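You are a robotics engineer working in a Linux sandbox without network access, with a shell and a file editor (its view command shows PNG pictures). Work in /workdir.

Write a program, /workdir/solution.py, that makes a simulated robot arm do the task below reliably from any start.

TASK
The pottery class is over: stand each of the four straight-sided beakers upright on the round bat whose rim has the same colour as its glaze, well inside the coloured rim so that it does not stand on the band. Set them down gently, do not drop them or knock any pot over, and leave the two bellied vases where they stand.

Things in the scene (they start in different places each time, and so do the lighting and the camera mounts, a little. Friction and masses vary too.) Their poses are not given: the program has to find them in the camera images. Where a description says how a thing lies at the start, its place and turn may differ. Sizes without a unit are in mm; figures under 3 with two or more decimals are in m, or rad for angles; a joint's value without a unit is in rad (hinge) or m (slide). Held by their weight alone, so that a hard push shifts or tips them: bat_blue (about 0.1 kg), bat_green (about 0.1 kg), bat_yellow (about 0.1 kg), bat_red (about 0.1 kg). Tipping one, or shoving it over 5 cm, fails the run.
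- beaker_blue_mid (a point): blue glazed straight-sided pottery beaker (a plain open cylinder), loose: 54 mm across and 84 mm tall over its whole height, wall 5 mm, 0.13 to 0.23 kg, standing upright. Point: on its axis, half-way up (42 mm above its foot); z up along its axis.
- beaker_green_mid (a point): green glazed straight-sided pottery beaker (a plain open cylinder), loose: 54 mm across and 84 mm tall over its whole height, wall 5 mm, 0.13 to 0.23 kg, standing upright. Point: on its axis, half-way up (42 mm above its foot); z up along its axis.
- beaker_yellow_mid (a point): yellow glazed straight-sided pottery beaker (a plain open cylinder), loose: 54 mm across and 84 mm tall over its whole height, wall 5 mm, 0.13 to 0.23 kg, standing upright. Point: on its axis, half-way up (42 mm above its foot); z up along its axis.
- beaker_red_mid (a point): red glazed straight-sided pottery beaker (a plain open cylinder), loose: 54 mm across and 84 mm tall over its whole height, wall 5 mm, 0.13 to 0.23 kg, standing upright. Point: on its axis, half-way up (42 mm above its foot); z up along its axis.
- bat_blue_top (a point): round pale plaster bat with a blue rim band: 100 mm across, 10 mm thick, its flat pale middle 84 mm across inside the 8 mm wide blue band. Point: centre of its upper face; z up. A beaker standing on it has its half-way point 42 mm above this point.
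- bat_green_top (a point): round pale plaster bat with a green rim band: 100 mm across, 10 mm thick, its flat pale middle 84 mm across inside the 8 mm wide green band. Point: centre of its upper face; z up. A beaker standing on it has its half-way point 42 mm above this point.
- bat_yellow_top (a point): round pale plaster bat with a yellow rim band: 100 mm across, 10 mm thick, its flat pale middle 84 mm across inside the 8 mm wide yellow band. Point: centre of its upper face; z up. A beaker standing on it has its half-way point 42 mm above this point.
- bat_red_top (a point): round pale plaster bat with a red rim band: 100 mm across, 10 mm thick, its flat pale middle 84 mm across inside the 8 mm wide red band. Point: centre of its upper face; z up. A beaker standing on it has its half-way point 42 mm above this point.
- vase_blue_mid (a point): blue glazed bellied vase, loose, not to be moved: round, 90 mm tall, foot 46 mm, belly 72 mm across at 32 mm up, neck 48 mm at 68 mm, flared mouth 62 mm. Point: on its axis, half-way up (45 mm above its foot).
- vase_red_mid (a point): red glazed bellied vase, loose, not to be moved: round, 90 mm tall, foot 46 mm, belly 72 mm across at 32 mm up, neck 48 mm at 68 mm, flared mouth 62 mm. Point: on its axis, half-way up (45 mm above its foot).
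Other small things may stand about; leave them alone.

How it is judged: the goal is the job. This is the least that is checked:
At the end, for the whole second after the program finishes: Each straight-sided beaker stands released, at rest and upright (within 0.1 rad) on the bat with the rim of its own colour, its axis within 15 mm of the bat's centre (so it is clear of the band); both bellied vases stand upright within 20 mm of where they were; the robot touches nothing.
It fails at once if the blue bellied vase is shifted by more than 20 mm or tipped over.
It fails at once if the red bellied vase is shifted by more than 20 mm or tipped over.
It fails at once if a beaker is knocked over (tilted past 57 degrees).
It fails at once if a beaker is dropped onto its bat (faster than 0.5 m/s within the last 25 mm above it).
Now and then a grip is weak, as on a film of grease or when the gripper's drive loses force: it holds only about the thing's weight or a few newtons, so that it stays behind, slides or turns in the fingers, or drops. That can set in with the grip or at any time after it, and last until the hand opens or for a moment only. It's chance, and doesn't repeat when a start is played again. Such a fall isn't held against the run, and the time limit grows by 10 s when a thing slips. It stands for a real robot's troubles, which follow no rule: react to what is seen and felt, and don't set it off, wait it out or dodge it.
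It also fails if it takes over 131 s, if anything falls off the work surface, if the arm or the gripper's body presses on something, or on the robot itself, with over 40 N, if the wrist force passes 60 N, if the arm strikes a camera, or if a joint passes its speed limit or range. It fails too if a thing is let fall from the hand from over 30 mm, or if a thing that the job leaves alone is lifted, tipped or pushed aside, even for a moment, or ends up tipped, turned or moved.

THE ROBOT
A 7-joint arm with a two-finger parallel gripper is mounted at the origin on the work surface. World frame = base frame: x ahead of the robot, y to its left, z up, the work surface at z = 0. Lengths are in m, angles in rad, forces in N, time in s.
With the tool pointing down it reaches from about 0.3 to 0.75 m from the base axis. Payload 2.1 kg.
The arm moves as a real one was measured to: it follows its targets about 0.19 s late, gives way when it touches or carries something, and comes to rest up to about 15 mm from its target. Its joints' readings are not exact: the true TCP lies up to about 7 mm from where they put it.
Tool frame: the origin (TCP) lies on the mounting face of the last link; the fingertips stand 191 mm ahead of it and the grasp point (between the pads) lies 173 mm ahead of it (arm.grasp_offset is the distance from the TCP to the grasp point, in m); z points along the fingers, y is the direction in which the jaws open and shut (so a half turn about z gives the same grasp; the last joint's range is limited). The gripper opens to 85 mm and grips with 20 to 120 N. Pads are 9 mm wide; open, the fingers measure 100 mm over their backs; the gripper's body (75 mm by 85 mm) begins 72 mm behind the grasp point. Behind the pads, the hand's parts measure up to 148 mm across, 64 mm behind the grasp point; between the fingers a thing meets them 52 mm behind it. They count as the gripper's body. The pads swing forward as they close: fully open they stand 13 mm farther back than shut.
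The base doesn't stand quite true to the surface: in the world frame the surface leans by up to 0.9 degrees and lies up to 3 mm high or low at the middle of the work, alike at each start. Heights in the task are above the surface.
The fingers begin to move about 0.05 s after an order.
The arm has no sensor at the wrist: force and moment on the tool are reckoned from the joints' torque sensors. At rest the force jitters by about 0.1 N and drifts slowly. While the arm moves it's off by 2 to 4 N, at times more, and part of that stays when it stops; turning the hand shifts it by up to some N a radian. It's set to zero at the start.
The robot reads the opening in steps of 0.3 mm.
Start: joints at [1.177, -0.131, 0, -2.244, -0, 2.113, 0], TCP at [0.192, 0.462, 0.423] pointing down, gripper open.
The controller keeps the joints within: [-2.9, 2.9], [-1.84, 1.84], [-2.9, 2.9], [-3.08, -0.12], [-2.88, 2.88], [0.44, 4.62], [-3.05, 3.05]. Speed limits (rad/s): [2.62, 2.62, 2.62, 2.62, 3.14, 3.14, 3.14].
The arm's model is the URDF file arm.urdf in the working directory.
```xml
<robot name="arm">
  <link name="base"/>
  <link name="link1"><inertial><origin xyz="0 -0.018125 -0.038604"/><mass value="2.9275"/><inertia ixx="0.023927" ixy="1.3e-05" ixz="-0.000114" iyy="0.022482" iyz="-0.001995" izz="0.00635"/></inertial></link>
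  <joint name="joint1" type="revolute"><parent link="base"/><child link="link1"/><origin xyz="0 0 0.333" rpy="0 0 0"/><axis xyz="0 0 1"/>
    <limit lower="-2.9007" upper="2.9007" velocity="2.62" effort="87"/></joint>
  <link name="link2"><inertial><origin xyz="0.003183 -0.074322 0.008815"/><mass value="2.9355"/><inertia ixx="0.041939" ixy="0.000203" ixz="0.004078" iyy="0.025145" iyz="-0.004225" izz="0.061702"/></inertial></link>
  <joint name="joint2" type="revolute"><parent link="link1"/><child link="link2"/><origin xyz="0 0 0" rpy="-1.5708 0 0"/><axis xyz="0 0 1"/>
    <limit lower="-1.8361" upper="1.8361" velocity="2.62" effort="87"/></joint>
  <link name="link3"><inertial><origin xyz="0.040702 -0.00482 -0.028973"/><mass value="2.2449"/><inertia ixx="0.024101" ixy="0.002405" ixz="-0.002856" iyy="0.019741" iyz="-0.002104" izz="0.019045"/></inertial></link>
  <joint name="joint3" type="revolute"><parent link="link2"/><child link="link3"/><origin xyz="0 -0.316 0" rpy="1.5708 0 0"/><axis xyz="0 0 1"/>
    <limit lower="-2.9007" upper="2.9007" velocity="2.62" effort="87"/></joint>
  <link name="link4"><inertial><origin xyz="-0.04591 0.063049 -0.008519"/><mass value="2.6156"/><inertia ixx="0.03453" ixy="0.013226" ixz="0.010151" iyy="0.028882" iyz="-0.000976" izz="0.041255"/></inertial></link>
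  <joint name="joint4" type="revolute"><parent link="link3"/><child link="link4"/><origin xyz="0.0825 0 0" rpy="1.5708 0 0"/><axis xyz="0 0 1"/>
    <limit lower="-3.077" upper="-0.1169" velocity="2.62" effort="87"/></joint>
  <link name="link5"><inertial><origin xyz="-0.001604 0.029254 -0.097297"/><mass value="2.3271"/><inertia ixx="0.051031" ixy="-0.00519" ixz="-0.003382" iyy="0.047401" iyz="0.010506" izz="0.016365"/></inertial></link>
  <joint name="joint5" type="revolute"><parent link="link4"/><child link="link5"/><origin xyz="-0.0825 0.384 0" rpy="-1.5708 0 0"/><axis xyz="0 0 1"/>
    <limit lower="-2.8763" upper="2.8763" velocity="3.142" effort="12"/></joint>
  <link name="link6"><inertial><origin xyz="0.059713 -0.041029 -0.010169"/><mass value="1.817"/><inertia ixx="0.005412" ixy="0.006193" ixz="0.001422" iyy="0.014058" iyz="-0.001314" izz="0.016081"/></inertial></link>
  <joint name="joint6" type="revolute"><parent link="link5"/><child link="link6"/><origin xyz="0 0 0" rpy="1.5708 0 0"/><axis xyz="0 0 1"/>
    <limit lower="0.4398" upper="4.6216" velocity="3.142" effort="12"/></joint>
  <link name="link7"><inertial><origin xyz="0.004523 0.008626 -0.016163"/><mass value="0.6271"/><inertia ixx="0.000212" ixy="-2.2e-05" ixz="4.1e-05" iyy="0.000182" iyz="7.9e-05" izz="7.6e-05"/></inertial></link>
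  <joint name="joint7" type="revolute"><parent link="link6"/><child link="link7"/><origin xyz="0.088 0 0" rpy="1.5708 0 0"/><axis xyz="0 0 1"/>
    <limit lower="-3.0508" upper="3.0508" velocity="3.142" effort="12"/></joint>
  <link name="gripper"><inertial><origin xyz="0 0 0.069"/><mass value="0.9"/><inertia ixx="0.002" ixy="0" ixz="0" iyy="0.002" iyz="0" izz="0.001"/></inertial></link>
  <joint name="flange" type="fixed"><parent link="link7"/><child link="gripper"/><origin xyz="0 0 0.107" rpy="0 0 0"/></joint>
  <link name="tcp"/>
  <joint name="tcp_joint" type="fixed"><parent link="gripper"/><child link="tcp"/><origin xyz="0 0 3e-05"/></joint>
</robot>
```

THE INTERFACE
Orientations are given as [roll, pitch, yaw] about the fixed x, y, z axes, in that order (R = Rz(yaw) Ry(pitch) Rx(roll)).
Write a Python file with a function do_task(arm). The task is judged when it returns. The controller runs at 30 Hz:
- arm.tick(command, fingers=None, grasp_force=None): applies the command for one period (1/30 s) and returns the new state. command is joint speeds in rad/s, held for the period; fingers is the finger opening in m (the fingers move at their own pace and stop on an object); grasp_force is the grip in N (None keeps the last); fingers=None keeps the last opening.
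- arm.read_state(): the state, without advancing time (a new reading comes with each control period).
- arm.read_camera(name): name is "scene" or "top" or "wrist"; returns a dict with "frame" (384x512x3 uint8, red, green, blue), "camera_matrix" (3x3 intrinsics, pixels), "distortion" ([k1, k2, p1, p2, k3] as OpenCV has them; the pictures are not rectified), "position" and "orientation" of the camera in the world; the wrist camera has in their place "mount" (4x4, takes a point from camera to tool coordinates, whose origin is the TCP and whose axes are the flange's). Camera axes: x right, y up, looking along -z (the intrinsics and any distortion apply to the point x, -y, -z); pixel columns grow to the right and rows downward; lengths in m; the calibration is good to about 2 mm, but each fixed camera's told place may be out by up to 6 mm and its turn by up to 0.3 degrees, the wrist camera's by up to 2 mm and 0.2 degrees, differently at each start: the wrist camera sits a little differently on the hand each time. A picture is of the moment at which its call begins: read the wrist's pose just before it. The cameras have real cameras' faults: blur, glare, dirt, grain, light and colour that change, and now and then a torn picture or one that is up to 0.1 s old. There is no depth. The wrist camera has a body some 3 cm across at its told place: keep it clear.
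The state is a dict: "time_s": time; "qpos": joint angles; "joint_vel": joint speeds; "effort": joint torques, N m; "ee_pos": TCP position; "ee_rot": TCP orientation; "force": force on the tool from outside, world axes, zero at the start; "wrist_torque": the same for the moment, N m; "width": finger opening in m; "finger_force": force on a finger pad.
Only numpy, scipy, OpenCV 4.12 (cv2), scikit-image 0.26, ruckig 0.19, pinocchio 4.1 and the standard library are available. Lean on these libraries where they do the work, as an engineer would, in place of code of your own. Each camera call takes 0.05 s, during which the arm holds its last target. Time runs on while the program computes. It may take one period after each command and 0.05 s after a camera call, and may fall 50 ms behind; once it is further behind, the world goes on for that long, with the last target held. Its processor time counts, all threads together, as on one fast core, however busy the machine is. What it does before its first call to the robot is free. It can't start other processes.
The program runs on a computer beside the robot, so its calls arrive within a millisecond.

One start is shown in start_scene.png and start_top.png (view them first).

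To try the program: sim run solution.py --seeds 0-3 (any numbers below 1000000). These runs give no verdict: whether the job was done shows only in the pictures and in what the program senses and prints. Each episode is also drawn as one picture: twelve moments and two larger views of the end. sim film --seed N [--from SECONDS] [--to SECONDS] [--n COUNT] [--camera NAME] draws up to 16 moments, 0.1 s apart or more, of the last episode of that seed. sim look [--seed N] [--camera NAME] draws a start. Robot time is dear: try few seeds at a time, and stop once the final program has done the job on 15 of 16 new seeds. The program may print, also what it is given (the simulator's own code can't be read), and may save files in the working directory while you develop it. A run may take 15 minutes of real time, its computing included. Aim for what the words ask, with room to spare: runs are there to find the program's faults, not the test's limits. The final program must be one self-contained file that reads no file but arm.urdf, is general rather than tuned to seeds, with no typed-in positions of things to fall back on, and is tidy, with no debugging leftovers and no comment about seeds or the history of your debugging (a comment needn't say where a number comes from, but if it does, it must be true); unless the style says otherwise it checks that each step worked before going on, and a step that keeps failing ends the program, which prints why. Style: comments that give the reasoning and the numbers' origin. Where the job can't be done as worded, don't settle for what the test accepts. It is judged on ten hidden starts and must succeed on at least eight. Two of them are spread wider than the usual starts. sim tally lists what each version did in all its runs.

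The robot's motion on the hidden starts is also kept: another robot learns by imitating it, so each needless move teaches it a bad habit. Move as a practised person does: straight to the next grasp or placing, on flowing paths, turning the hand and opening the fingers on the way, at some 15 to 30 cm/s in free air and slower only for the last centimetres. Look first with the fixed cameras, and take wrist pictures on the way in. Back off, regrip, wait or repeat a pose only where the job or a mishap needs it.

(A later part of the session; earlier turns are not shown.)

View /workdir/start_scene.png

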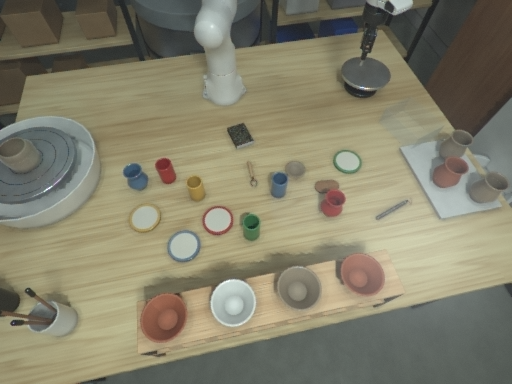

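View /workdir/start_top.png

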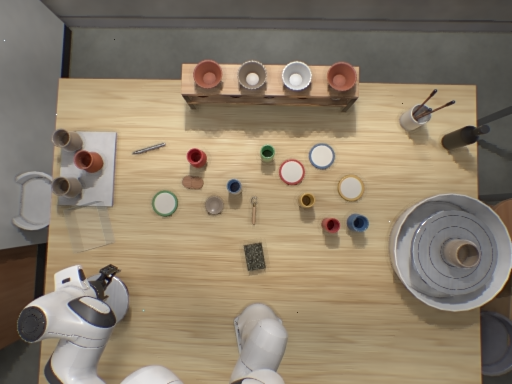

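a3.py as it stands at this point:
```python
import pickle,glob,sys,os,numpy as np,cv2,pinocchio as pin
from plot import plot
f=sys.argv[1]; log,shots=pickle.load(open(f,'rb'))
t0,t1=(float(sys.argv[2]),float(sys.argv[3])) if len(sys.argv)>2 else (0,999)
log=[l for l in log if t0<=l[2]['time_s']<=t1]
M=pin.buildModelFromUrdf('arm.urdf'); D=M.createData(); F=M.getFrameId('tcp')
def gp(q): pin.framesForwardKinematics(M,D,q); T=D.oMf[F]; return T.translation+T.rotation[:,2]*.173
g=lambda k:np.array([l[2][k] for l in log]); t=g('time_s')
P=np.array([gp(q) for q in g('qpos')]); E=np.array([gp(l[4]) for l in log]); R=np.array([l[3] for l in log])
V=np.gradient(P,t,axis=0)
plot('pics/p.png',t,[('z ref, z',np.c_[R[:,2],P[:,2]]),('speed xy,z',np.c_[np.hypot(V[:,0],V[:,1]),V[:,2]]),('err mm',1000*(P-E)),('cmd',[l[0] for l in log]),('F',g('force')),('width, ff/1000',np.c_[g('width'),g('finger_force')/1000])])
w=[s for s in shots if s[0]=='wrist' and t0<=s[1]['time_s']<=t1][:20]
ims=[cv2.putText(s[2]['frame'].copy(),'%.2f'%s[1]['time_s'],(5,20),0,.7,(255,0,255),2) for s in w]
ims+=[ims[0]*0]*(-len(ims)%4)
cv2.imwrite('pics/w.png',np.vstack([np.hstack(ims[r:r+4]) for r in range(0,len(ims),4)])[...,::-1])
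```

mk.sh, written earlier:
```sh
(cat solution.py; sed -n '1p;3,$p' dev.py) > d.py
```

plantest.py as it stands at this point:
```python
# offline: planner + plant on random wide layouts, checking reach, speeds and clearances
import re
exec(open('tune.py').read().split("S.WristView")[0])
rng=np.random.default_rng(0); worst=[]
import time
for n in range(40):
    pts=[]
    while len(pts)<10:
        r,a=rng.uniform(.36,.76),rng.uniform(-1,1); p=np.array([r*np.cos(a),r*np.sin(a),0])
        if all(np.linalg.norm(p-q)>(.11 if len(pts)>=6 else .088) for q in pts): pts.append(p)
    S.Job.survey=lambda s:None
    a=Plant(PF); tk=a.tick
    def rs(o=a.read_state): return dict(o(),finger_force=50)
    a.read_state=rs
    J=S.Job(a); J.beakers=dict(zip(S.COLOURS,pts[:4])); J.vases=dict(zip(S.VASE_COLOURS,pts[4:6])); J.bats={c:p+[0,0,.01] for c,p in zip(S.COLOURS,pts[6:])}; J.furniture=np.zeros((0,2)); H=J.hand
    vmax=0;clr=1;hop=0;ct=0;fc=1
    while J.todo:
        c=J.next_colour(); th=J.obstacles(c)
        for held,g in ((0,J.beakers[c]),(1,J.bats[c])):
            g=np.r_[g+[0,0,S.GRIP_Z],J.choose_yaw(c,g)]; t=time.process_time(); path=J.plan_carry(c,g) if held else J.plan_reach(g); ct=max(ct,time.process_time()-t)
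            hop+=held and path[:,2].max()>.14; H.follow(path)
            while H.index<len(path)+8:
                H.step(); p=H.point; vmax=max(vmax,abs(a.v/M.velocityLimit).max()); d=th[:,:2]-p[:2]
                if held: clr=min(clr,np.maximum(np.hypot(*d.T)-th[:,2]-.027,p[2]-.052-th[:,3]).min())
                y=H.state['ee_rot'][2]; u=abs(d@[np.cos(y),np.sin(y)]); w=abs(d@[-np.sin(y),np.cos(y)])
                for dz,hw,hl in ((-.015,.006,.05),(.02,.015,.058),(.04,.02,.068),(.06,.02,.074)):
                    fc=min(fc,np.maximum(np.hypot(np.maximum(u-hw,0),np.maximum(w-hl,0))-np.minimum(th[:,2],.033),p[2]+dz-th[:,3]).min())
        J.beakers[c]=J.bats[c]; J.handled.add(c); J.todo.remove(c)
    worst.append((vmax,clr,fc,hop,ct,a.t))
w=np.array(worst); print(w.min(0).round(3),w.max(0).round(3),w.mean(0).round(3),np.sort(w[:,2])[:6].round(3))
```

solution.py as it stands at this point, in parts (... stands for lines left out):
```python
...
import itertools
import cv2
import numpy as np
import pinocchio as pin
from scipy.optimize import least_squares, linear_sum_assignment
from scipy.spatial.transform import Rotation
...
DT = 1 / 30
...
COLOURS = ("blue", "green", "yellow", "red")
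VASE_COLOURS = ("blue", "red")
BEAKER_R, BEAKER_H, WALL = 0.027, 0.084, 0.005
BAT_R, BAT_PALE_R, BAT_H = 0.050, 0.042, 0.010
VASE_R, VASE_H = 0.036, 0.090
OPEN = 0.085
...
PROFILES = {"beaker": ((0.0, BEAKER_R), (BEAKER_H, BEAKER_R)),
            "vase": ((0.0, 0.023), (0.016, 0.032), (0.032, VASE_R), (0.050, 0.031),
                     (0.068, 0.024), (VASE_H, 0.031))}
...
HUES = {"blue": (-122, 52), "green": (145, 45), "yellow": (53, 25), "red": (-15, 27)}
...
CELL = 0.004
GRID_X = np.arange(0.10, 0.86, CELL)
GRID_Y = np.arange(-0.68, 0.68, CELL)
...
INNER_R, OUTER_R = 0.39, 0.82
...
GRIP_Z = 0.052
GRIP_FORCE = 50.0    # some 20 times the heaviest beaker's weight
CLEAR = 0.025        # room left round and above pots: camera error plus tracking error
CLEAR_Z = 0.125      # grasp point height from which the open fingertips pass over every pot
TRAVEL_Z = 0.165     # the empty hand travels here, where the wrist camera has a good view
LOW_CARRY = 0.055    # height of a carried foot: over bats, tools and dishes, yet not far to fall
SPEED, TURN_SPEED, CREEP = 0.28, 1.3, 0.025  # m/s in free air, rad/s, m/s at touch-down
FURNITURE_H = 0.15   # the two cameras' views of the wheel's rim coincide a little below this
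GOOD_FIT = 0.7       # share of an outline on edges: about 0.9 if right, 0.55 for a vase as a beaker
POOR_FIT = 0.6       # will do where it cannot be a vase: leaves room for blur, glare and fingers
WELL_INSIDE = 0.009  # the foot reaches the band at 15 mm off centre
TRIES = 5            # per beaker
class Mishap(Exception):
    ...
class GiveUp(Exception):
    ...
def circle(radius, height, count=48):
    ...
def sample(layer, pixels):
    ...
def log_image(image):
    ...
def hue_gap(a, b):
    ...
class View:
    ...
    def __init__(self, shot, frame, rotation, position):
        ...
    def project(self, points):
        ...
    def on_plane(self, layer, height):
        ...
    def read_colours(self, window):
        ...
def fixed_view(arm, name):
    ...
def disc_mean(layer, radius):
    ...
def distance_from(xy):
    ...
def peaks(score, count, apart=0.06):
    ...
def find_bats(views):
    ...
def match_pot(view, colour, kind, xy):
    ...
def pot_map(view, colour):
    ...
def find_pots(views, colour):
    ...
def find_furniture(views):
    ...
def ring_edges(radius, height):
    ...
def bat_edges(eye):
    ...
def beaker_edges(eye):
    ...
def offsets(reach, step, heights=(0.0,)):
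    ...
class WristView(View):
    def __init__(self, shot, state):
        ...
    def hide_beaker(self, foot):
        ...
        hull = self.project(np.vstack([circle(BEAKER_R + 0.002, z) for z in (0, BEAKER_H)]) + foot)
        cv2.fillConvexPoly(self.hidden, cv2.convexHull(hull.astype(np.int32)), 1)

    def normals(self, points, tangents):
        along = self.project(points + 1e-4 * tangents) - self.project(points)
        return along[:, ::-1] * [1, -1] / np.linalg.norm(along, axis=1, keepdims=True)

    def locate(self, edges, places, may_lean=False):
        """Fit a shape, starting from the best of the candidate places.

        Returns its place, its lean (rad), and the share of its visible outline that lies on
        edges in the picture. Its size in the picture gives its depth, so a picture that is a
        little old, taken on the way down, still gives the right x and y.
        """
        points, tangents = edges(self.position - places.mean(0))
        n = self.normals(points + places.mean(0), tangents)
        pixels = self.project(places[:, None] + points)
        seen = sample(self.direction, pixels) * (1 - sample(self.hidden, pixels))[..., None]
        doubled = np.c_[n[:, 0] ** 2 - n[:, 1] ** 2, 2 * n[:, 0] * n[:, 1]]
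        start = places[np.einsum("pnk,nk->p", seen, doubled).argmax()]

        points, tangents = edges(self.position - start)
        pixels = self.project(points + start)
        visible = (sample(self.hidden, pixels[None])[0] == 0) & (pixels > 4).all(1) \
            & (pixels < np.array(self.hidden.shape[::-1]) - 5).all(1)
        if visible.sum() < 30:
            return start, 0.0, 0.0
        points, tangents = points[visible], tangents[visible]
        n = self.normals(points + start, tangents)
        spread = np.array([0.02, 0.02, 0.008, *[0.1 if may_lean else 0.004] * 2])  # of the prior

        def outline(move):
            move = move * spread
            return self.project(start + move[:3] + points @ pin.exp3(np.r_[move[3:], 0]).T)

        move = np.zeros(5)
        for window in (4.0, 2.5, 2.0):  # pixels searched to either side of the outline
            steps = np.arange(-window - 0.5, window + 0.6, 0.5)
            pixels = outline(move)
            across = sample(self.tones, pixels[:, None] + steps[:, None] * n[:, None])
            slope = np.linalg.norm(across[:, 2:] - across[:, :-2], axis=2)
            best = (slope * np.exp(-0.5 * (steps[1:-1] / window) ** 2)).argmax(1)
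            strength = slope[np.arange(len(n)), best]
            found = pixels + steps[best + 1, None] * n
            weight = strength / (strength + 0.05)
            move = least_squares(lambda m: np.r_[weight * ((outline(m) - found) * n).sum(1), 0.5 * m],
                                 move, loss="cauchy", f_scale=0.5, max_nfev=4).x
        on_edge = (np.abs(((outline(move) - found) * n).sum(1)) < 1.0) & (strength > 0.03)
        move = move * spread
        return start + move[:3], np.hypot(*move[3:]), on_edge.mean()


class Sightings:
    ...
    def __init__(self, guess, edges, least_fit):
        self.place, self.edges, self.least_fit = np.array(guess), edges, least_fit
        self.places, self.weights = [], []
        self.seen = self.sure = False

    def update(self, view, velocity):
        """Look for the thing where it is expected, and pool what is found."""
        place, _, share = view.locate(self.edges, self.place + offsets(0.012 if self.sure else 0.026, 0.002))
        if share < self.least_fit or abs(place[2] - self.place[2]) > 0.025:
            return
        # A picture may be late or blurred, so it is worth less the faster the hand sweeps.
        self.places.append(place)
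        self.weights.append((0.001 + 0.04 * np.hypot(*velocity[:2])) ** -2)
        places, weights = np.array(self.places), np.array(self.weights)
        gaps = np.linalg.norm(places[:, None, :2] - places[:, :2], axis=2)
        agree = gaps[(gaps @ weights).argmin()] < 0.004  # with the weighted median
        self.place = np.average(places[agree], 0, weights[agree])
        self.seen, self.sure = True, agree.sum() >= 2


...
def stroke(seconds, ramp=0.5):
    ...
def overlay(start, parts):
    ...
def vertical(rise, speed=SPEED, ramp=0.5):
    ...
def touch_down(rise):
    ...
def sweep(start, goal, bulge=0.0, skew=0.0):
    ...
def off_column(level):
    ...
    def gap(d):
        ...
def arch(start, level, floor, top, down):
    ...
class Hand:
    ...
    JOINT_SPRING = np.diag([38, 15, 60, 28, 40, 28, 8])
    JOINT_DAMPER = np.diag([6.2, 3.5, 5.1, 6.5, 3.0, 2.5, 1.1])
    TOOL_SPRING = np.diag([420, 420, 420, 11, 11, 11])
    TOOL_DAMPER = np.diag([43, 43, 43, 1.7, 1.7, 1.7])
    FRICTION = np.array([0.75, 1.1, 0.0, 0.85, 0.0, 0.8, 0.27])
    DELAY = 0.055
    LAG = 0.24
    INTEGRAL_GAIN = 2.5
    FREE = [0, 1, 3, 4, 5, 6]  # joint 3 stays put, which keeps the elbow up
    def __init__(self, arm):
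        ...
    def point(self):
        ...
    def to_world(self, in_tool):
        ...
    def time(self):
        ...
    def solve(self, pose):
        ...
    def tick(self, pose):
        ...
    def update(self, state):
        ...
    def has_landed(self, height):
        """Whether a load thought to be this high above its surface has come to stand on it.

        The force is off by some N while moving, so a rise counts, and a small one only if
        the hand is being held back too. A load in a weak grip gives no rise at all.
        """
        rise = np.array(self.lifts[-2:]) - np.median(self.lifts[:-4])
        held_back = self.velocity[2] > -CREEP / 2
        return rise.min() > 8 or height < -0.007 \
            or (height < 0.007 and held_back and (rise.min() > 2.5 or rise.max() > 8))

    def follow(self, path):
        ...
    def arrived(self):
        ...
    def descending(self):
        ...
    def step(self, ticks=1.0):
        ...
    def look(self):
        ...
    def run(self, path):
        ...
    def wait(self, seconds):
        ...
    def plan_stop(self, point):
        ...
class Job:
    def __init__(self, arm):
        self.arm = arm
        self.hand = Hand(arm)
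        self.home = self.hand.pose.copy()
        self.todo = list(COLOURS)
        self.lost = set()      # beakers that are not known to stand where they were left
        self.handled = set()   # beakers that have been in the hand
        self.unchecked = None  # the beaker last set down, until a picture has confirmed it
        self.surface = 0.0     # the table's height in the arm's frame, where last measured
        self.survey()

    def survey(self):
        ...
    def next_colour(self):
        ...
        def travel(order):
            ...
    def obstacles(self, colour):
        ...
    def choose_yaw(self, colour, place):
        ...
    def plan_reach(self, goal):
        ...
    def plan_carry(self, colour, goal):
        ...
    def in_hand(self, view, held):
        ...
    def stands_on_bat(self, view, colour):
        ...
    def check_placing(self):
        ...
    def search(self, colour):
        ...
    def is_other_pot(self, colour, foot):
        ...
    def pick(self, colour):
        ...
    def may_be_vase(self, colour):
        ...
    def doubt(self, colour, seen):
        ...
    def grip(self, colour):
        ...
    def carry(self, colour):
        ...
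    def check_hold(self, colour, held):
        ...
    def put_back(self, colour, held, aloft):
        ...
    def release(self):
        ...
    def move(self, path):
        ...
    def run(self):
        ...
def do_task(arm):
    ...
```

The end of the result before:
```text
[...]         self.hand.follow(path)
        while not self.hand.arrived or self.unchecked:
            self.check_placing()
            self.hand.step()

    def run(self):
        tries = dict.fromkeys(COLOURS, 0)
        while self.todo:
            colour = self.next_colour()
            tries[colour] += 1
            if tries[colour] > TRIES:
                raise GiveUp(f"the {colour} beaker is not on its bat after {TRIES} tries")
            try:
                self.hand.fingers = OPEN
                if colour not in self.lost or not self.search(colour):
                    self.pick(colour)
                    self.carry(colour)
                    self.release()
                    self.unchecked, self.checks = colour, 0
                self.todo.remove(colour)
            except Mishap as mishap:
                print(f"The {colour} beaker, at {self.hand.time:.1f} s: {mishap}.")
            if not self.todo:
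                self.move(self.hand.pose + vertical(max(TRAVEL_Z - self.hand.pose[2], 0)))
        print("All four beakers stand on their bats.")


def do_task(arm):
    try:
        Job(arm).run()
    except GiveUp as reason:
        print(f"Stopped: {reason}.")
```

```bash
cd /workdir; python3 - <<'E'
s=open('solution.py').read()
def rep(a,b):
    global s
    assert s.count(a)==1,(a,s.count(a)); s=s.replace(a,b)
rep('''        self.seen, self.sure = True''','''        # On the way down, a late picture is wrong in height only.
        self.place[2] = np.quantile(places[agree, 2], 0.6, weights=weights[agree], method="inverted_cdf")
        self.seen, self.sure = True''')
rep("# On the way down, a late picture is wrong in height only.","# A late picture on the way down puts the thing too low, hence just above the median.")
rep("held_back = self.velocity[2] > -CREEP / 2","held_back = self.velocity[2] > -CREEP / 2 and self.pose[2] < self.point[2] - 0.003")
rep("(height < 0.007 and held_back","(height < 0.006 and held_back")
rep('''        self.surface = 0.0 ''','''        self.checks = 0        # pictures that have been tried for that
        self.release_z = 0.0   # the hand's height as it let go
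        self.surface = 0.0 ''')
open('solution.py','w').write(s)
s=open('plantest.py').read()
s=s.replace("d=th[:,:2]-p[:2]","d=th[:,:2]-p[:2]; d[np.hypot(*d.T)<.008]=9")
open('plantest.py','w').write(s)
E
python3 -c "import numpy;print(numpy.__version__)"; OMP_NUM_THREADS=1 python3 plantest.py; sh mk.sh; sim run d.py --seeds 8-15 > o3.txt; grep -vE "   fit|drawn" o3.txt; grep "   fit" o3.txt | awk '{k=$2 $3; n[k]++; if($NF<0.75) a[k]=a[k]" "$NF} END{for(k in n) print k,n[k],a[k]}'
```

```text
2.3.5
[ 2.8100e-01  1.9000e-02 -0.0000e+00  0.0000e+00  3.0000e-03  2.2533e+01] [4.8600e-01 5.9000e-02 2.9000e-02 3.0000e+00 9.0000e-03 3.2567e+01] [4.0000e-01 2.5000e-02 1.8000e-02 1.1000e+00 5.0000e-03 2.5592e+01] [-0.     0.005  0.008  0.008  0.009  0.009]
seed 8: ran (28.13 s, 0.23 s of it while the program computed)
  peaks (forces smoothed over 0.04 s; joint_speed as a share of its limit): {'wrist_N': 10.85, 'joint_speed': 0.36}
  printed:
    The green beaker stands 1.2 mm from the centre of its bat.
    The red beaker stands 1.8 mm from the centre of its bat.
    The blue beaker stands 2.0 mm from the centre of its bat.
    The yellow beaker stands 1.9 mm from the centre of its bat.
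    All four beakers stand on their bats.
    log data/r_17323022.pkl
seed 9: ran (28.0 s, 0.2 s of it while the program computed)
  peaks (forces smoothed over 0.04 s; joint_speed as a share of its limit): {'wrist_N': 9.23, 'joint_speed': 0.39}
  printed:
    The yellow beaker stands 3.0 mm from the centre of its bat.
    The red beaker stands 0.8 mm from the centre of its bat.
    The blue beaker stands 0.3 mm from the centre of its bat.
    The green beaker, at 22.2 s: the grip gave way as it was lifted.
    The green beaker stands 2.2 mm from the centre of its bat.
    All four beakers stand on their bats.
    log data/r_17339233.pkl
seed 10: ran (28.28 s, 0.2 s of it while the program computed)
  peaks (forces smoothed over 0.04 s; joint_speed as a share of its limit): {'wrist_N': 9.46, 'joint_speed': 0.35}
  printed:
    The yellow beaker stands 1.5 mm from the centre of its bat.
    The red beaker stands 1.9 mm from the centre of its bat.
    The blue beaker stands 0.7 mm from the centre of its bat.
    The green beaker stands 1.5 mm from the centre of its bat.
    All four beakers stand on their bats.
    log data/r_17326866.pkl
seed 11: ran (24.65 s, 0.2 s of it while the program computed)
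  peaks (forces smoothed over 0.04 s; joint_speed as a share of its limit): {'wrist_N': 9.55, 'joint_speed': 0.42}
  printed:
    The green beaker stands 3.1 mm from the centre of its bat.
    The yellow beaker stands 1.3 mm from the centre of its bat.
    The blue beaker stands 5.0 mm from the centre of its bat.
    The red beaker stands 1.2 mm from the centre of its bat.
    All four beakers stand on their bats.
    log data/r_17317962.pkl
seed 12: ran (26.5 s, 0.18 s of it while the program computed)
  peaks (forces smoothed over 0.04 s; joint_speed as a share of its limit): {'wrist_N': 11.39, 'joint_speed': 0.4}
  printed:
    The yellow beaker stands 3.0 mm from the centre of its bat.
    The blue beaker stands 2.6 mm from the centre of its bat.
    The red beaker stands 3.1 mm from the centre of its bat.
    The green beaker stands 3.0 mm from the centre of its bat.
    All four beakers stand on their bats.
    log data/r_17379418.pkl
seed 13: ran (26.93 s, 0.17 s of it while the program computed)
  peaks (forces smoothed over 0.04 s; joint_speed as a share of its limit): {'wrist_N': 11.57, 'joint_speed': 0.43}
  printed:
    The yellow beaker stands 2.8 mm from the centre of its bat.
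    The green beaker stands 1.8 mm from the centre of its bat.
    The blue beaker stands 2.7 mm from the centre of its bat.
    The red beaker stands 3.3 mm from the centre of its bat.
    All four beakers stand on their bats.
    log data/r_17377302.pkl
seed 14: ran (26.32 s, 0.19 s of it while the program computed)
  peaks (forces smoothed over 0.04 s; joint_speed as a share of its limit): {'wrist_N': 10.45, 'joint_speed': 0.37}
  printed:
    The blue beaker stands 3.9 mm from the centre of its bat.
    The yellow beaker stands 3.1 mm from the centre of its bat.
    The green beaker stands 2.0 mm from the centre of its bat.
    The red beaker stands 1.5 mm from the centre of its bat.
    All four beakers stand on their bats.
    log data/r_17386412.pkl
seed 15: ran (30.59 s, 0.19 s of it while the program computed)
  peaks (forces smoothed over 0.04 s; joint_speed as a share of its limit): {'wrist_N': 19.16, 'joint_speed': 0.38}
  printed:
    The red beaker stands 3.0 mm from the centre of its bat.
    The yellow beaker, at 10.8 s: the hand could not home in on it.
    The yellow beaker stands 1.8 mm from the centre of its bat.
    The green beaker stands 2.7 mm from the centre of its bat.
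    The blue beaker stands 3.0 mm from the centre of its bat.
    All four beakers stand on their bats.
    log data/r_17398630.pkl
8 run
beaker_edgesTrue 216  0.74 0.73 0.7 0.7 0.68 0.69 0.73 0.67 0.72
beaker_edgesFalse 122  0.7 0.65 0.66 0.65 0.59 0.59 0.5 0.49 0.52 0.57 0.55 0.51 0.49 0.56 0.54
bat_edgesFalse 132  0.53 0.67 0.59 0.58 0.0 0.54 0.62 0.52 0.71 0.66 0.65 0.72 0.52 0.58 0.0 0.0
```

```bash
cd /workdir; sed -n '/^seed 15: /,/green beaker st/p' o3.txt | sed -n '12,50p'; sed -n '/^seed 11: /,/blue beaker st/p' o3.txt | tail -14; python3 a3.py data/r_17398630.pkl 6 16
```

View /workdir/pics/w.png

View /workdir/pics/p.png

```text
       fit beaker_edges True 4.64 [383. 339.  86.] [384.6 335.4  45.2] 0.004 0.69
       fit bat_edges False 4.64 [383. 339.  86.] [345.2 337.   12.7] 0.002 0.92
       fit beaker_edges True 4.96 [341. 339.  61.] [341.9 335.1  20.8] 0.004 0.73
       fit bat_edges False 4.96 [341. 339.  61.] [345.9 338.3  14.2] 0.001 0.89
       fit beaker_edges True 5.84 [334. 341.  79.] [ 3.435e+02  3.408e+02 -3.000e-01] 0.045 0.67
       fit bat_edges False 5.84 [334. 341.  79.] [354.  340.7  -4.6] 0.002 0.72
       fit beaker_edges True 6.06 [339. 335. 131.] [343.9 337.9   0.9] 0.075 0.72
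       fit bat_edges False 6.06 [339. 335. 131.] [346.7 337.   14.4] 0.0 0.95
    The red beaker stands 3.0 mm from the centre of its bat.
       fit beaker_edges False 7.31 [419.  30. 162.] [456.4 -82.3 -10.3] 0.01 0.65
       fit beaker_edges False 7.62 [444. -44. 136.] [452.2 -72.1  -9.9] 0.005 0.59
       fit beaker_edges False 7.94 [456. -75.  89.] [448.7 -75.8  -2.8] 0.032 0.59
       fit beaker_edges False 8.26 [458. -81.  51.] [457.5 -69.6  -6.8] 0.027 0.5
       fit beaker_edges False 8.57 [458. -82.  42.] [456.2 -70.6  -8.4] 0.018 0.49
       fit beaker_edges False 8.89 [458. -83.  40.] [456.2 -70.7 -10.3] 0.025 0.52
       fit beaker_edges False 9.21 [458. -83.  40.] [456.3 -70.5  -8.3] 0.016 0.57
       fit beaker_edges False 9.53 [458. -83.  40.] [456.2 -70.6  -8.1] 0.015 0.55
       fit beaker_edges False 9.84 [458. -83.  40.] [456.1 -70.7  -8.3] 0.017 0.51
       fit beaker_edges False 10.16 [458. -83.  40.] [456.2 -70.6 -10.6] 0.023 0.49
       fit beaker_edges False 10.47 [458. -83.  40.] [456.2 -70.5  -8.4] 0.016 0.56
       fit beaker_edges False 10.79 [458. -83.  40.] [456.4 -70.5  -8.4] 0.016 0.54
    The yellow beaker, at 10.8 s: the hand could not home in on it.
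       fit beaker_edges False 12.78 [442. -71. 197.] [448. -78.   5.] 0.0 0.93
       fit beaker_edges True 12.78 [442. -71. 197.] [448.1 -79.1   4.9] 0.015 0.97
       fit bat_edges False 12.78 [442. -71. 197.] [690.9  66.1  -1.1] 0.029 0.52
       fit beaker_edges False 12.89 [442. -71. 197.] [448.2 -79.1   4.9] 0.015 0.97
       fit beaker_edges False 13.21 [442. -71. 198.] [448.6 -78.5   4.8] 0.006 0.99
       fit beaker_edges False 13.53 [445. -76. 205.] [448.1 -79.6   3.5] 0.019 0.97
       fit beaker_edges False 13.84 [451. -80. 190.] [447.9 -79.    5.7] 0.012 0.99
       fit beaker_edges False 14.16 [451. -80. 145.] [448.  -78.5   6.7] 0.012 0.98
       fit beaker_edges False 14.47 [450. -80.  98.] [448.3 -77.3   6.9] 0.007 0.98
       fit beaker_edges True 15.59 [448. -79.  75.] [451.3 -78.1  21.7] 0.007 0.84
       fit beaker_edges True 16.11 [489. -52. 110.] [491.2 -50.5  57.3] 0.009 0.86
       fit beaker_edges True 16.46 [570.  -7. 113.] [573.9  -6.   59.6] 0.006 0.88
       fit bat_edges False 16.46 [570.  -7. 113.] [682.9  40.8  15.4] 0.0 0.58
       fit beaker_edges True 16.77 [643.  36. 114.] [647.3  35.9  60.4] 0.002 0.85
       fit bat_edges False 16.77 [643.  36. 114.] [680.   56.   16.7] 0.0 0.0
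       fit beaker_edges True 17.09 [677.  59.  88.] [679.2  57.6  35.9] 0.007 0.84
       fit bat_edges False 17.09 [677.  59.  88.] [689.7  55.5  18.1] 0.001 0.97
       fit bat_edges False 14.95 [ 424. -358.   78.] [ 535.  -388.2   16. ] 0.032 0.83
       fit beaker_edges True 15.27 [ 426. -360.  149.] [ 427.  -359.5   93.9] 0.009 0.95
       fit bat_edges False 15.27 [ 426. -360.  149.] [ 533.7 -389.    16. ] 0.012 0.98
       fit beaker_edges True 15.58 [ 446. -361.  168.] [ 445.8 -359.2  112.6] 0.01 0.92
       fit bat_edges False 15.58 [ 446. -361.  168.] [ 533.5 -389.6   16.5] 0.003 0.99
       fit beaker_edges True 15.9 [ 505. -380.  162.] [ 505.4 -378.8  106.7] 0.01 0.91
       fit bat_edges False 15.9 [ 505. -380.  162.] [ 532.6 -390.8   16.2] 0.0 1.0
       fit beaker_edges True 16.22 [ 532. -388.  115.] [ 531.4 -386.6   59.8] 0.008 0.88
       fit bat_edges False 16.22 [ 532. -388.  115.] [ 532.3 -391.1   18.9] 0.001 1.0
       fit beaker_edges True 16.53 [ 536. -389.   83.] [ 535.5 -388.6   27.2] 0.014 0.88
       fit bat_edges False 16.53 [ 536. -389.   83.] [ 532.8 -390.7   18.4] 0.0 1.0
       fit beaker_edges True 17.65 [ 534. -389.  100.] [ 537.5 -389.2   14. ] 0.024 0.9
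       fit bat_edges False 17.65 [ 534. -389.  100.] [ 532.7 -390.9   18. ] 0.001 1.0
    The blue beaker stands 5.0 mm from the centre of its bat.
```

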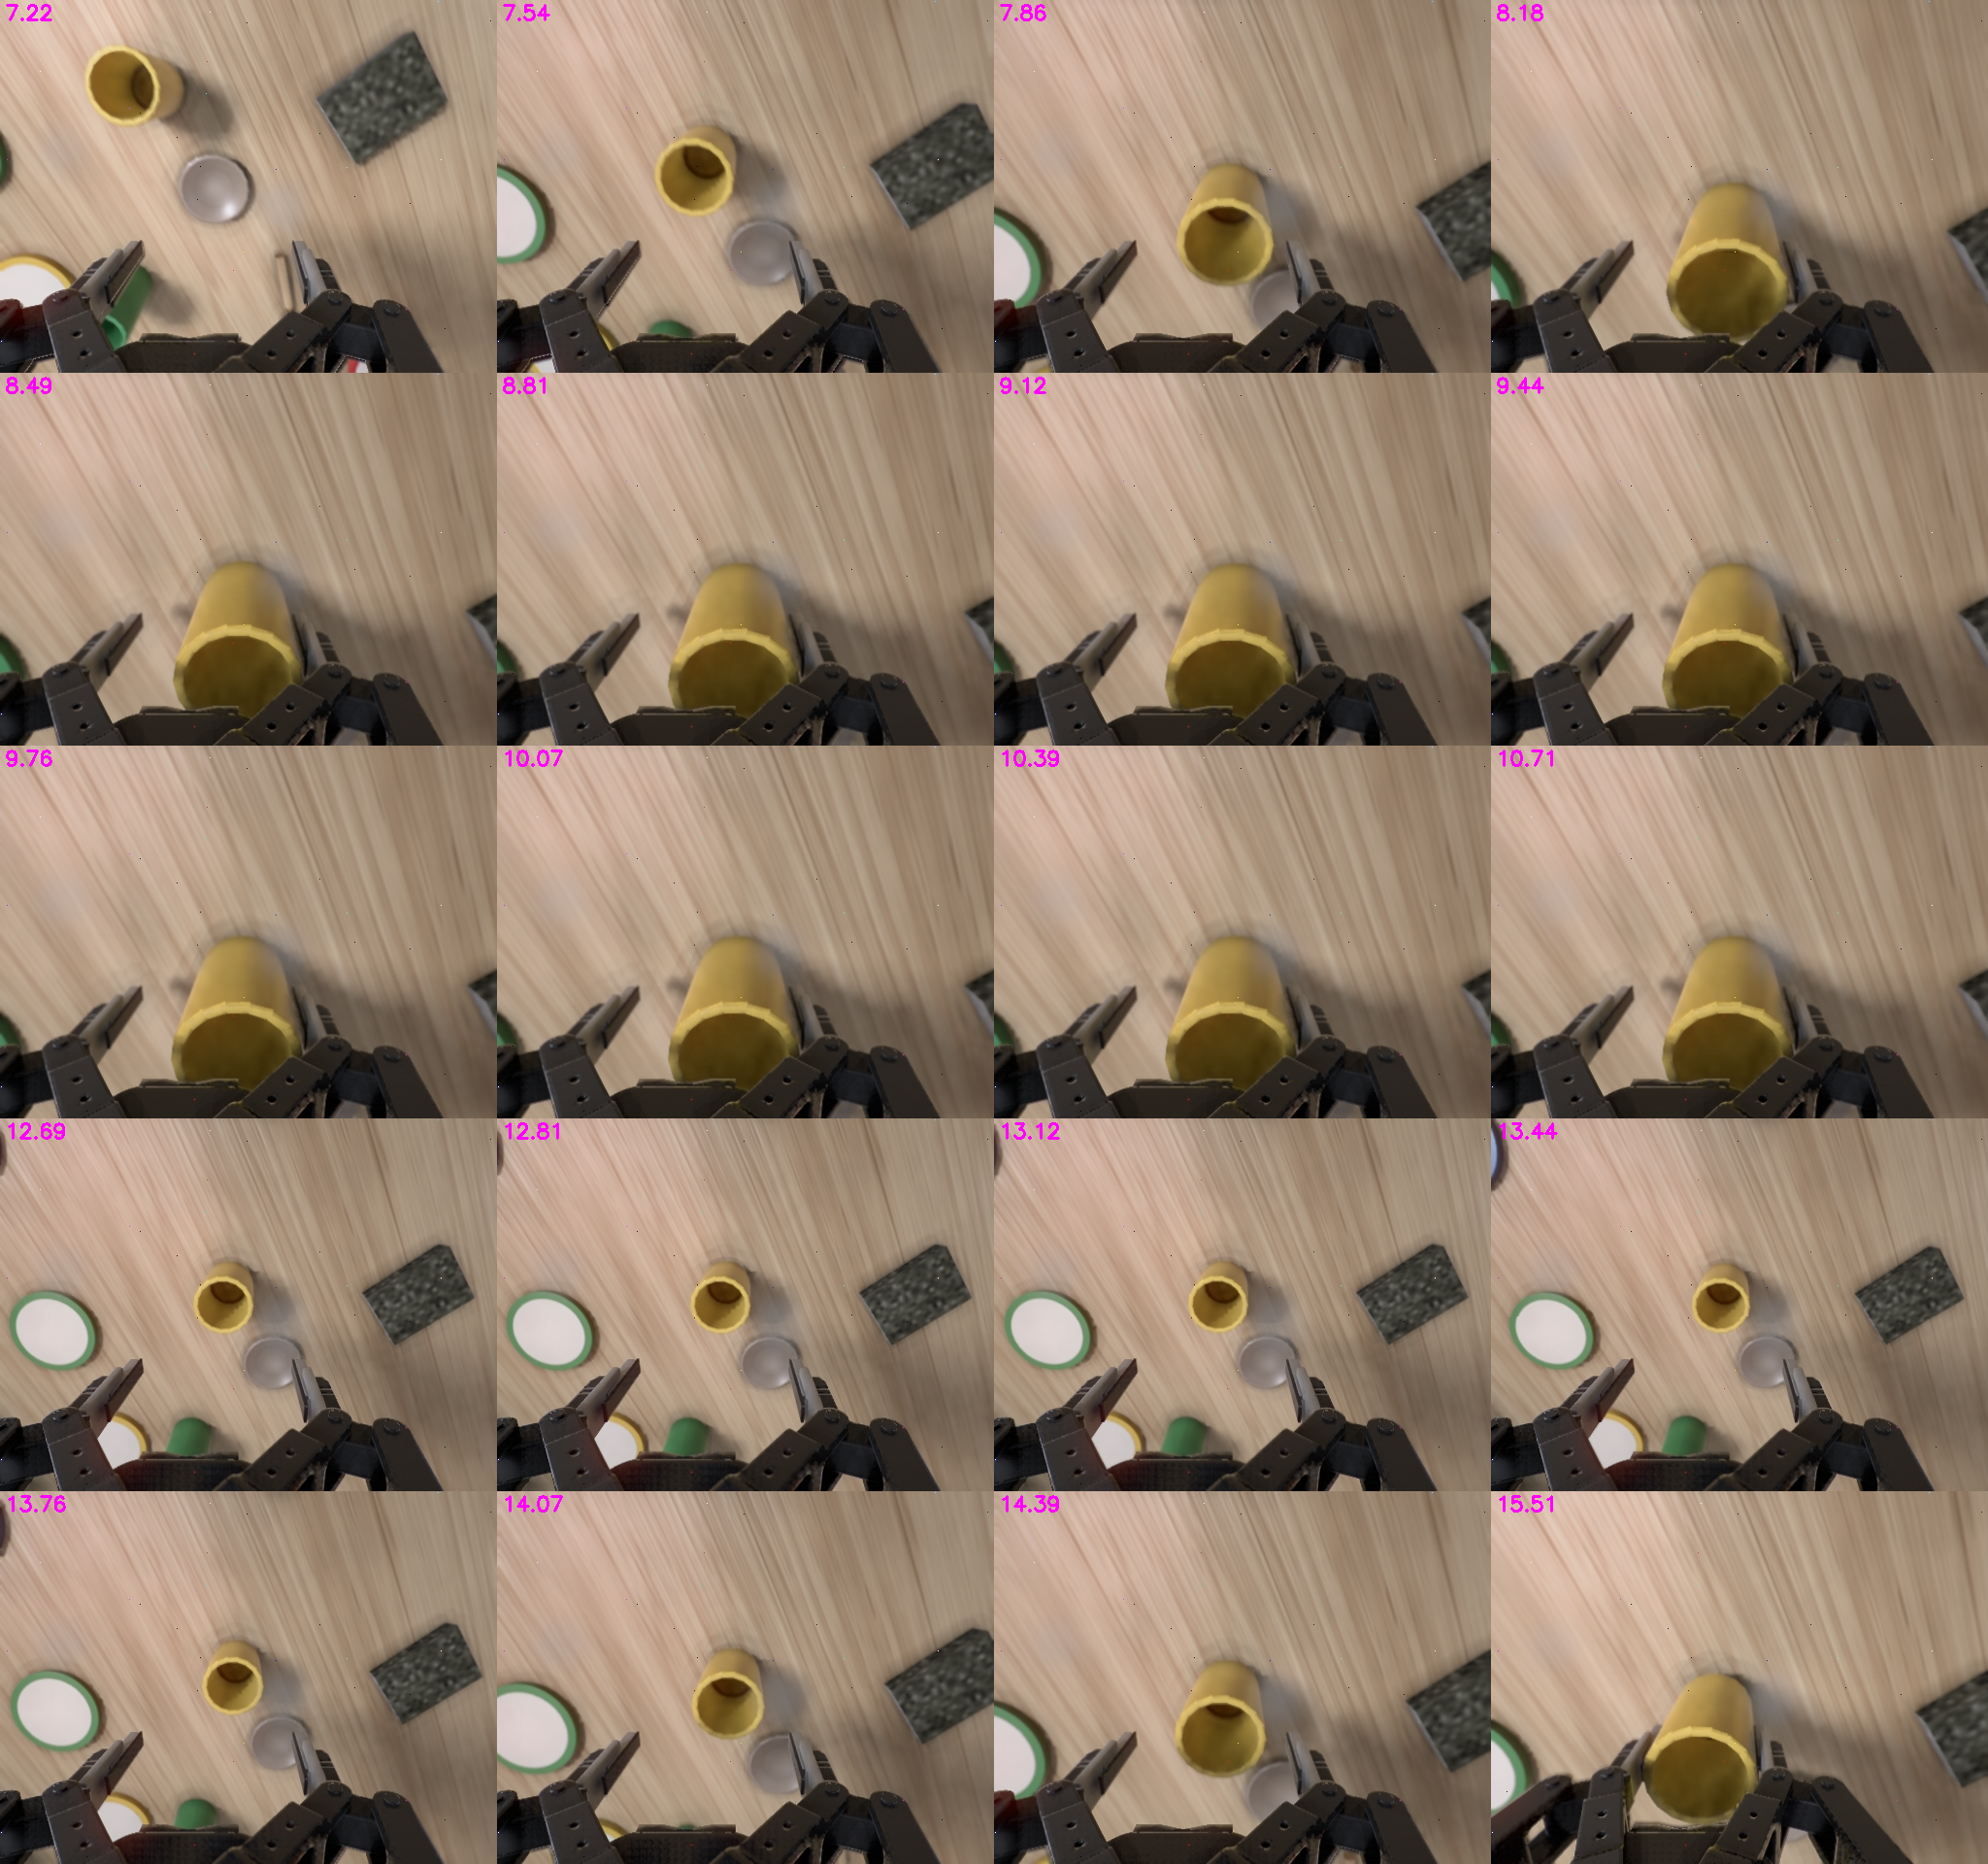

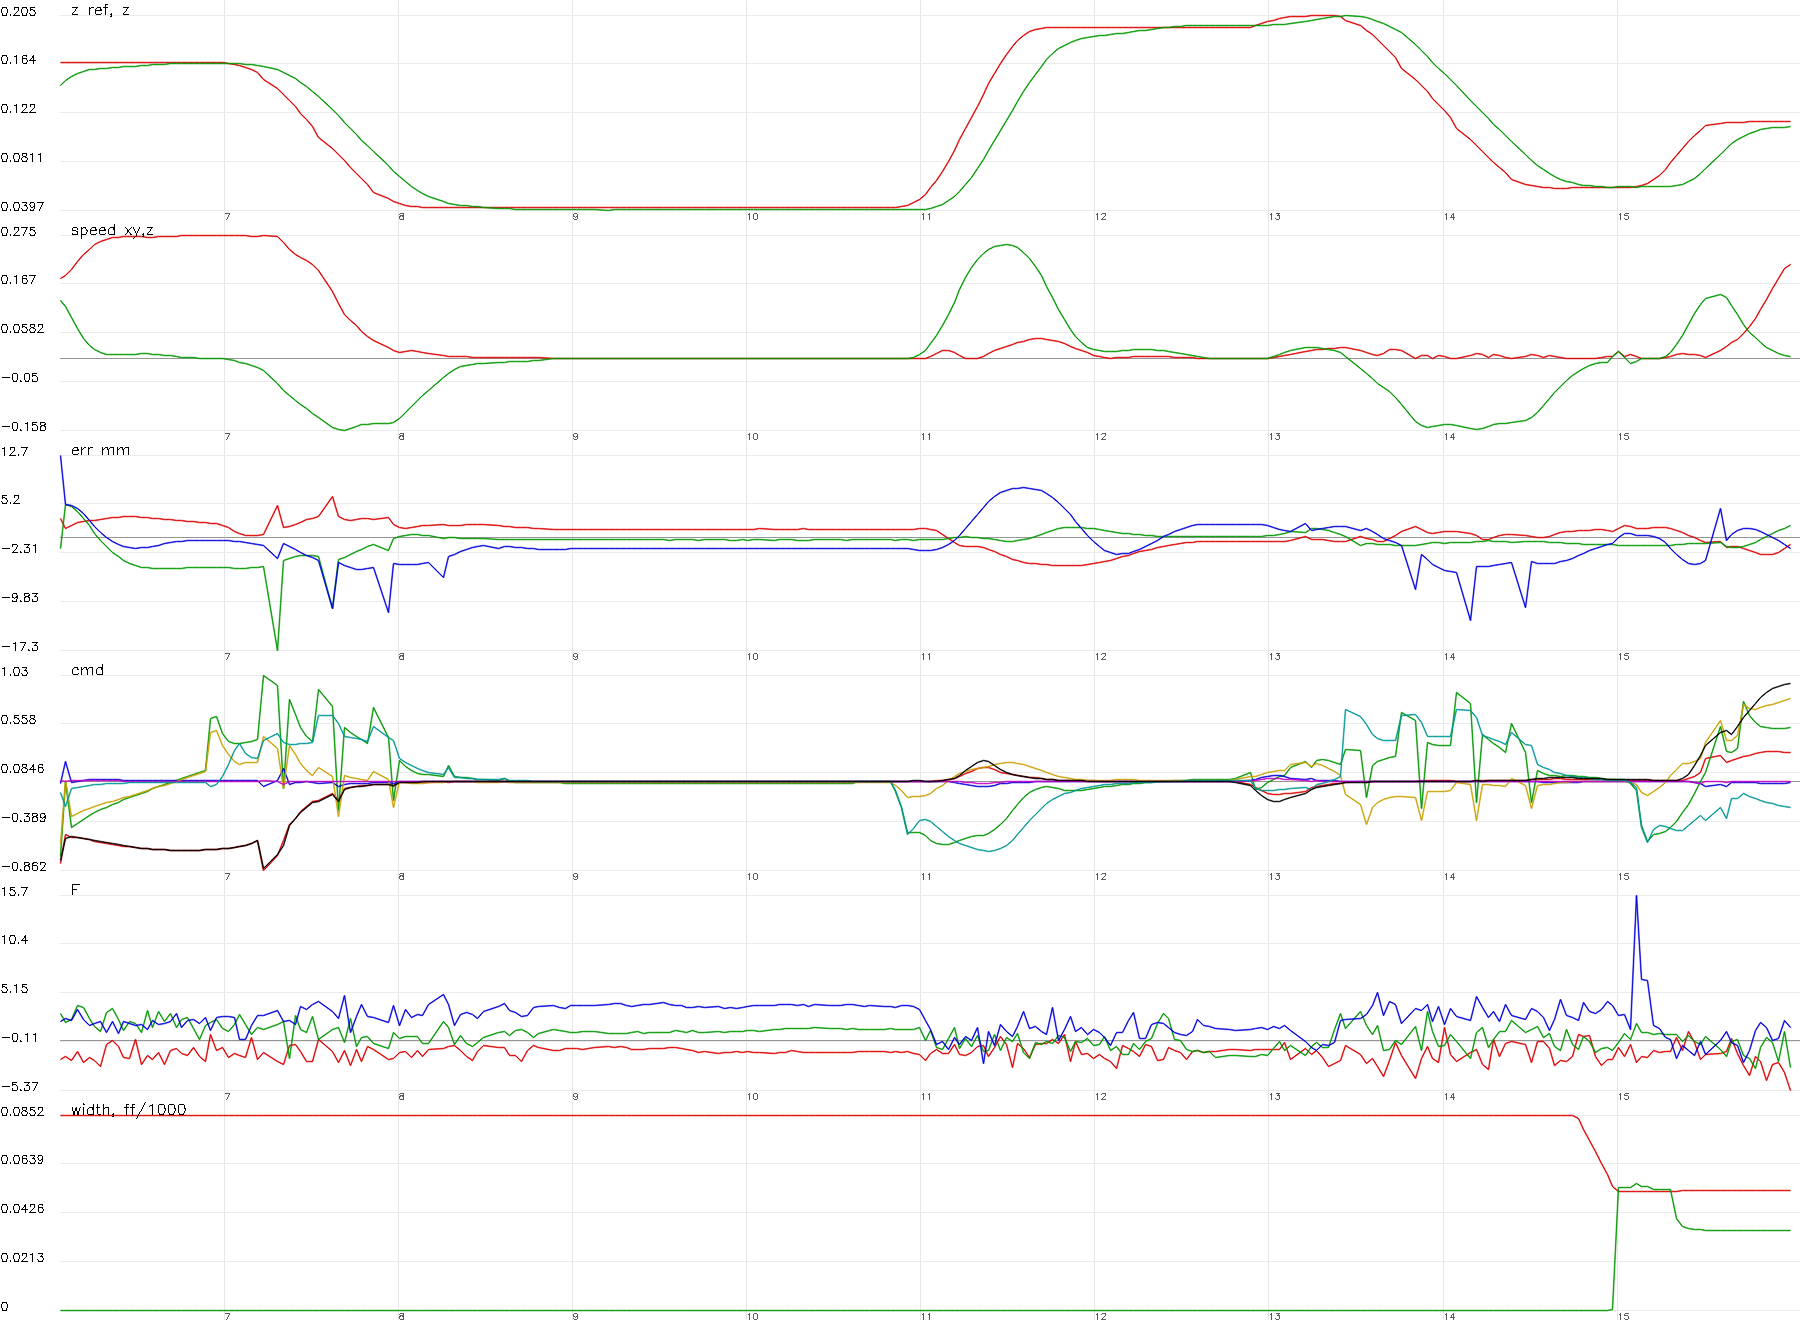

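```bash
cd /workdir; sed -n '/^seed 15: /,/green beaker st/p' o3.txt | sed -n '4,11p'; cp solution.py old.py; python3 - <<'E'
s=open('solution.py').read()
def rep(a,b):
    global s
    assert s.count(a)==1,(a,s.count(a)); s=s.replace(a,b)
a=s.index('    def locate('); b=s.index('        points, tangents = edges(self.position - start)')
s=s[:a]+'''    def best_place(self, edges, places):
        """The candidate place whose outline runs best along the picture's edges."""
        points, tangents = edges(self.position - places.mean(0))
        n = self.normals(points + places.mean(0), tangents)
        pixels = self.project(places[:, None] + points)
        seen = sample(self.direction, pixels) * (1 - sample(self.hidden, pixels))[..., None]
        doubled = np.c_[n[:, 0] ** 2 - n[:, 1] ** 2, 2 * n[:, 0] * n[:, 1]]
        return places[(seen.reshape(len(places), -1) @ doubled.ravel().astype(np.float32)).argmax()]

    def locate(self, edges, places, may_lean=False):
        """Fit a shape, starting from the best of the candidate places.

        Returns its place, its lean (rad), and the share of its visible outline that lies on
        edges in the picture. Its size in the picture gives its depth, so a picture that is a
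        little old, taken on the way down, still gives the right x and y.
        """
        # At a wrong depth one edge of a rim is easily taken for the other, so the line of
        # sight is searched as well.
        start = self.best_place(edges, places)
        sight = start + next(edges(self.position - start)).mean(0) - self.position
        depths = np.outer(np.arange(-0.018, 0.019, 0.003), sight / sight[2])
        start = self.best_place(edges, start + (depths[:, None] + offsets(0.006, 0.0015)).reshape(-1, 3))

'''+s[b:]
rep("abs(place[2] - self.place[2]) > 0.025","abs(place[2] - self.height) > 0.018")
rep("        self.places, self.weights = [], []\n","        self.height = guess[2]\n        self.places, self.weights = [], []\n")
rep("        if share < self.least_fit or","        # A vase's wider mouth looks like a beaker's some 25 mm higher up.\n        if share < self.least_fit or")
open('solution.py','w').write(s)
E
cat > replay.py <<'E'
import pickle,glob,time,numpy as np, solution as N, old as O
rng=np.random.default_rng(0); R={'old':[],'new':[]}; V=[]; T=[]
class Fake:
    def __init__(s,sh): s.sh=iter(sh)
    def read_camera(s,n): return next(s.sh)[2]
for f in sorted(glob.glob('data/r_173*'))+sorted(glob.glob('data/r_168*')):
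    log,sh=pickle.load(open(f,'rb')); a=Fake(sh); vs=[N.fixed_view(a,n) for n in('top','scene')]
    pots={c:N.find_pots(vs,c) for c in N.COLOURS}
    for n,st,s in sh[6:]:
        if st['width']<.08: continue
        v=N.WristView(s,st); o=O.WristView(s,st); xy=st['ee_pos'][:2]
        for c,p in pots.items():
            if 'vase' in p and np.hypot(*(p['vase'][:2]-xy))<.14:
                q,l,sc=v.locate(N.beaker_edges,p['vase']+[0,0,.005]+N.offsets(.026,.002))
                if sc: V.append((sc,q[2]))
            if np.hypot(*(p['beaker'][:2]-xy))<.1 and st['ee_pos'][2]>.24:
                t=time.process_time(); ref,_,sc=v.locate(N.beaker_edges,p['beaker']+[0,0,.005]+N.offsets(.026,.002)); T.append(time.process_time()-t)
                if sc<.6: continue
                for dz in (-.013,-.006,.01):
                    g=p['beaker']+[0,0,.005+dz]
                    for k,w,m in(('old',o,O),('new',v,N)):
                        q,_,s2=w.locate(m.beaker_edges,g+m.offsets(.026,.002)); R[k].append((np.linalg.norm(q-ref)*1000,s2,q[2]*1000))
for k,r in R.items(): r=np.array(r); print(k,len(r),'err',np.percentile(r[:,0],[50,90,99,100]).round(1),'share',np.percentile(r[:,1],[0,1,5,50]).round(2),'z',np.percentile(r[:,2],[0,1,5,50,95,100]).round(1))
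V=np.array(V); print(len(V),V[np.argsort(-V[:,0])[:12]].round(3).tolist(),max(T))
E
OMP_NUM_THREADS=1 python3 replay.py
```

```text
       fit beaker_edges False 1.77 [364. 381. 206.] [465.  329.6   0.9] 0.004 0.95
       fit beaker_edges False 2.09 [433. 347. 159.] [468.6 325.3  -2.1] 0.003 0.82
       fit beaker_edges False 2.41 [462. 333. 109.] [461.7 329.7  -7.1] 0.021 0.84
       fit beaker_edges False 2.73 [469. 328.  63.] [460.8 330.   -3.6] 0.017 0.66
       fit beaker_edges True 4.01 [461. 330.  60.] [462.6 327.5  17.9] 0.008 0.7
       fit bat_edges False 4.01 [461. 330.  60.] [337.1 338.1  -0.5] 0.086 0.66
       fit beaker_edges True 4.33 [448. 331.  92.] [449.9 327.6  51.6] 0.001 0.68
       fit bat_edges False 4.33 [448. 331.  92.] [339.1 337.1  -1.3] 0.07 0.65
old 498 err [ 0.8 14.  23.7 32.1] share [0.41 0.52 0.57 0.88] z [-18.8 -12.6  -9.    3.5  11.6  19.5]
new 498 err [ 0.3  1.   9.8 19.5] share [0.57 0.61 0.71 0.91] z [-35.8 -21.9  -3.7   4.6   9.4  12.8]
39 [[0.771, 0.028], [0.718, 0.022], [0.702, -0.013], [0.7, -0.0], [0.697, 0.025], [0.687, 0.025], [0.679, 0.026], [0.674, 0.017], [0.652, -0.015], [0.631, 0.025], [0.629, 0.023], [0.625, 0.002]] 0.02275816999999991
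```

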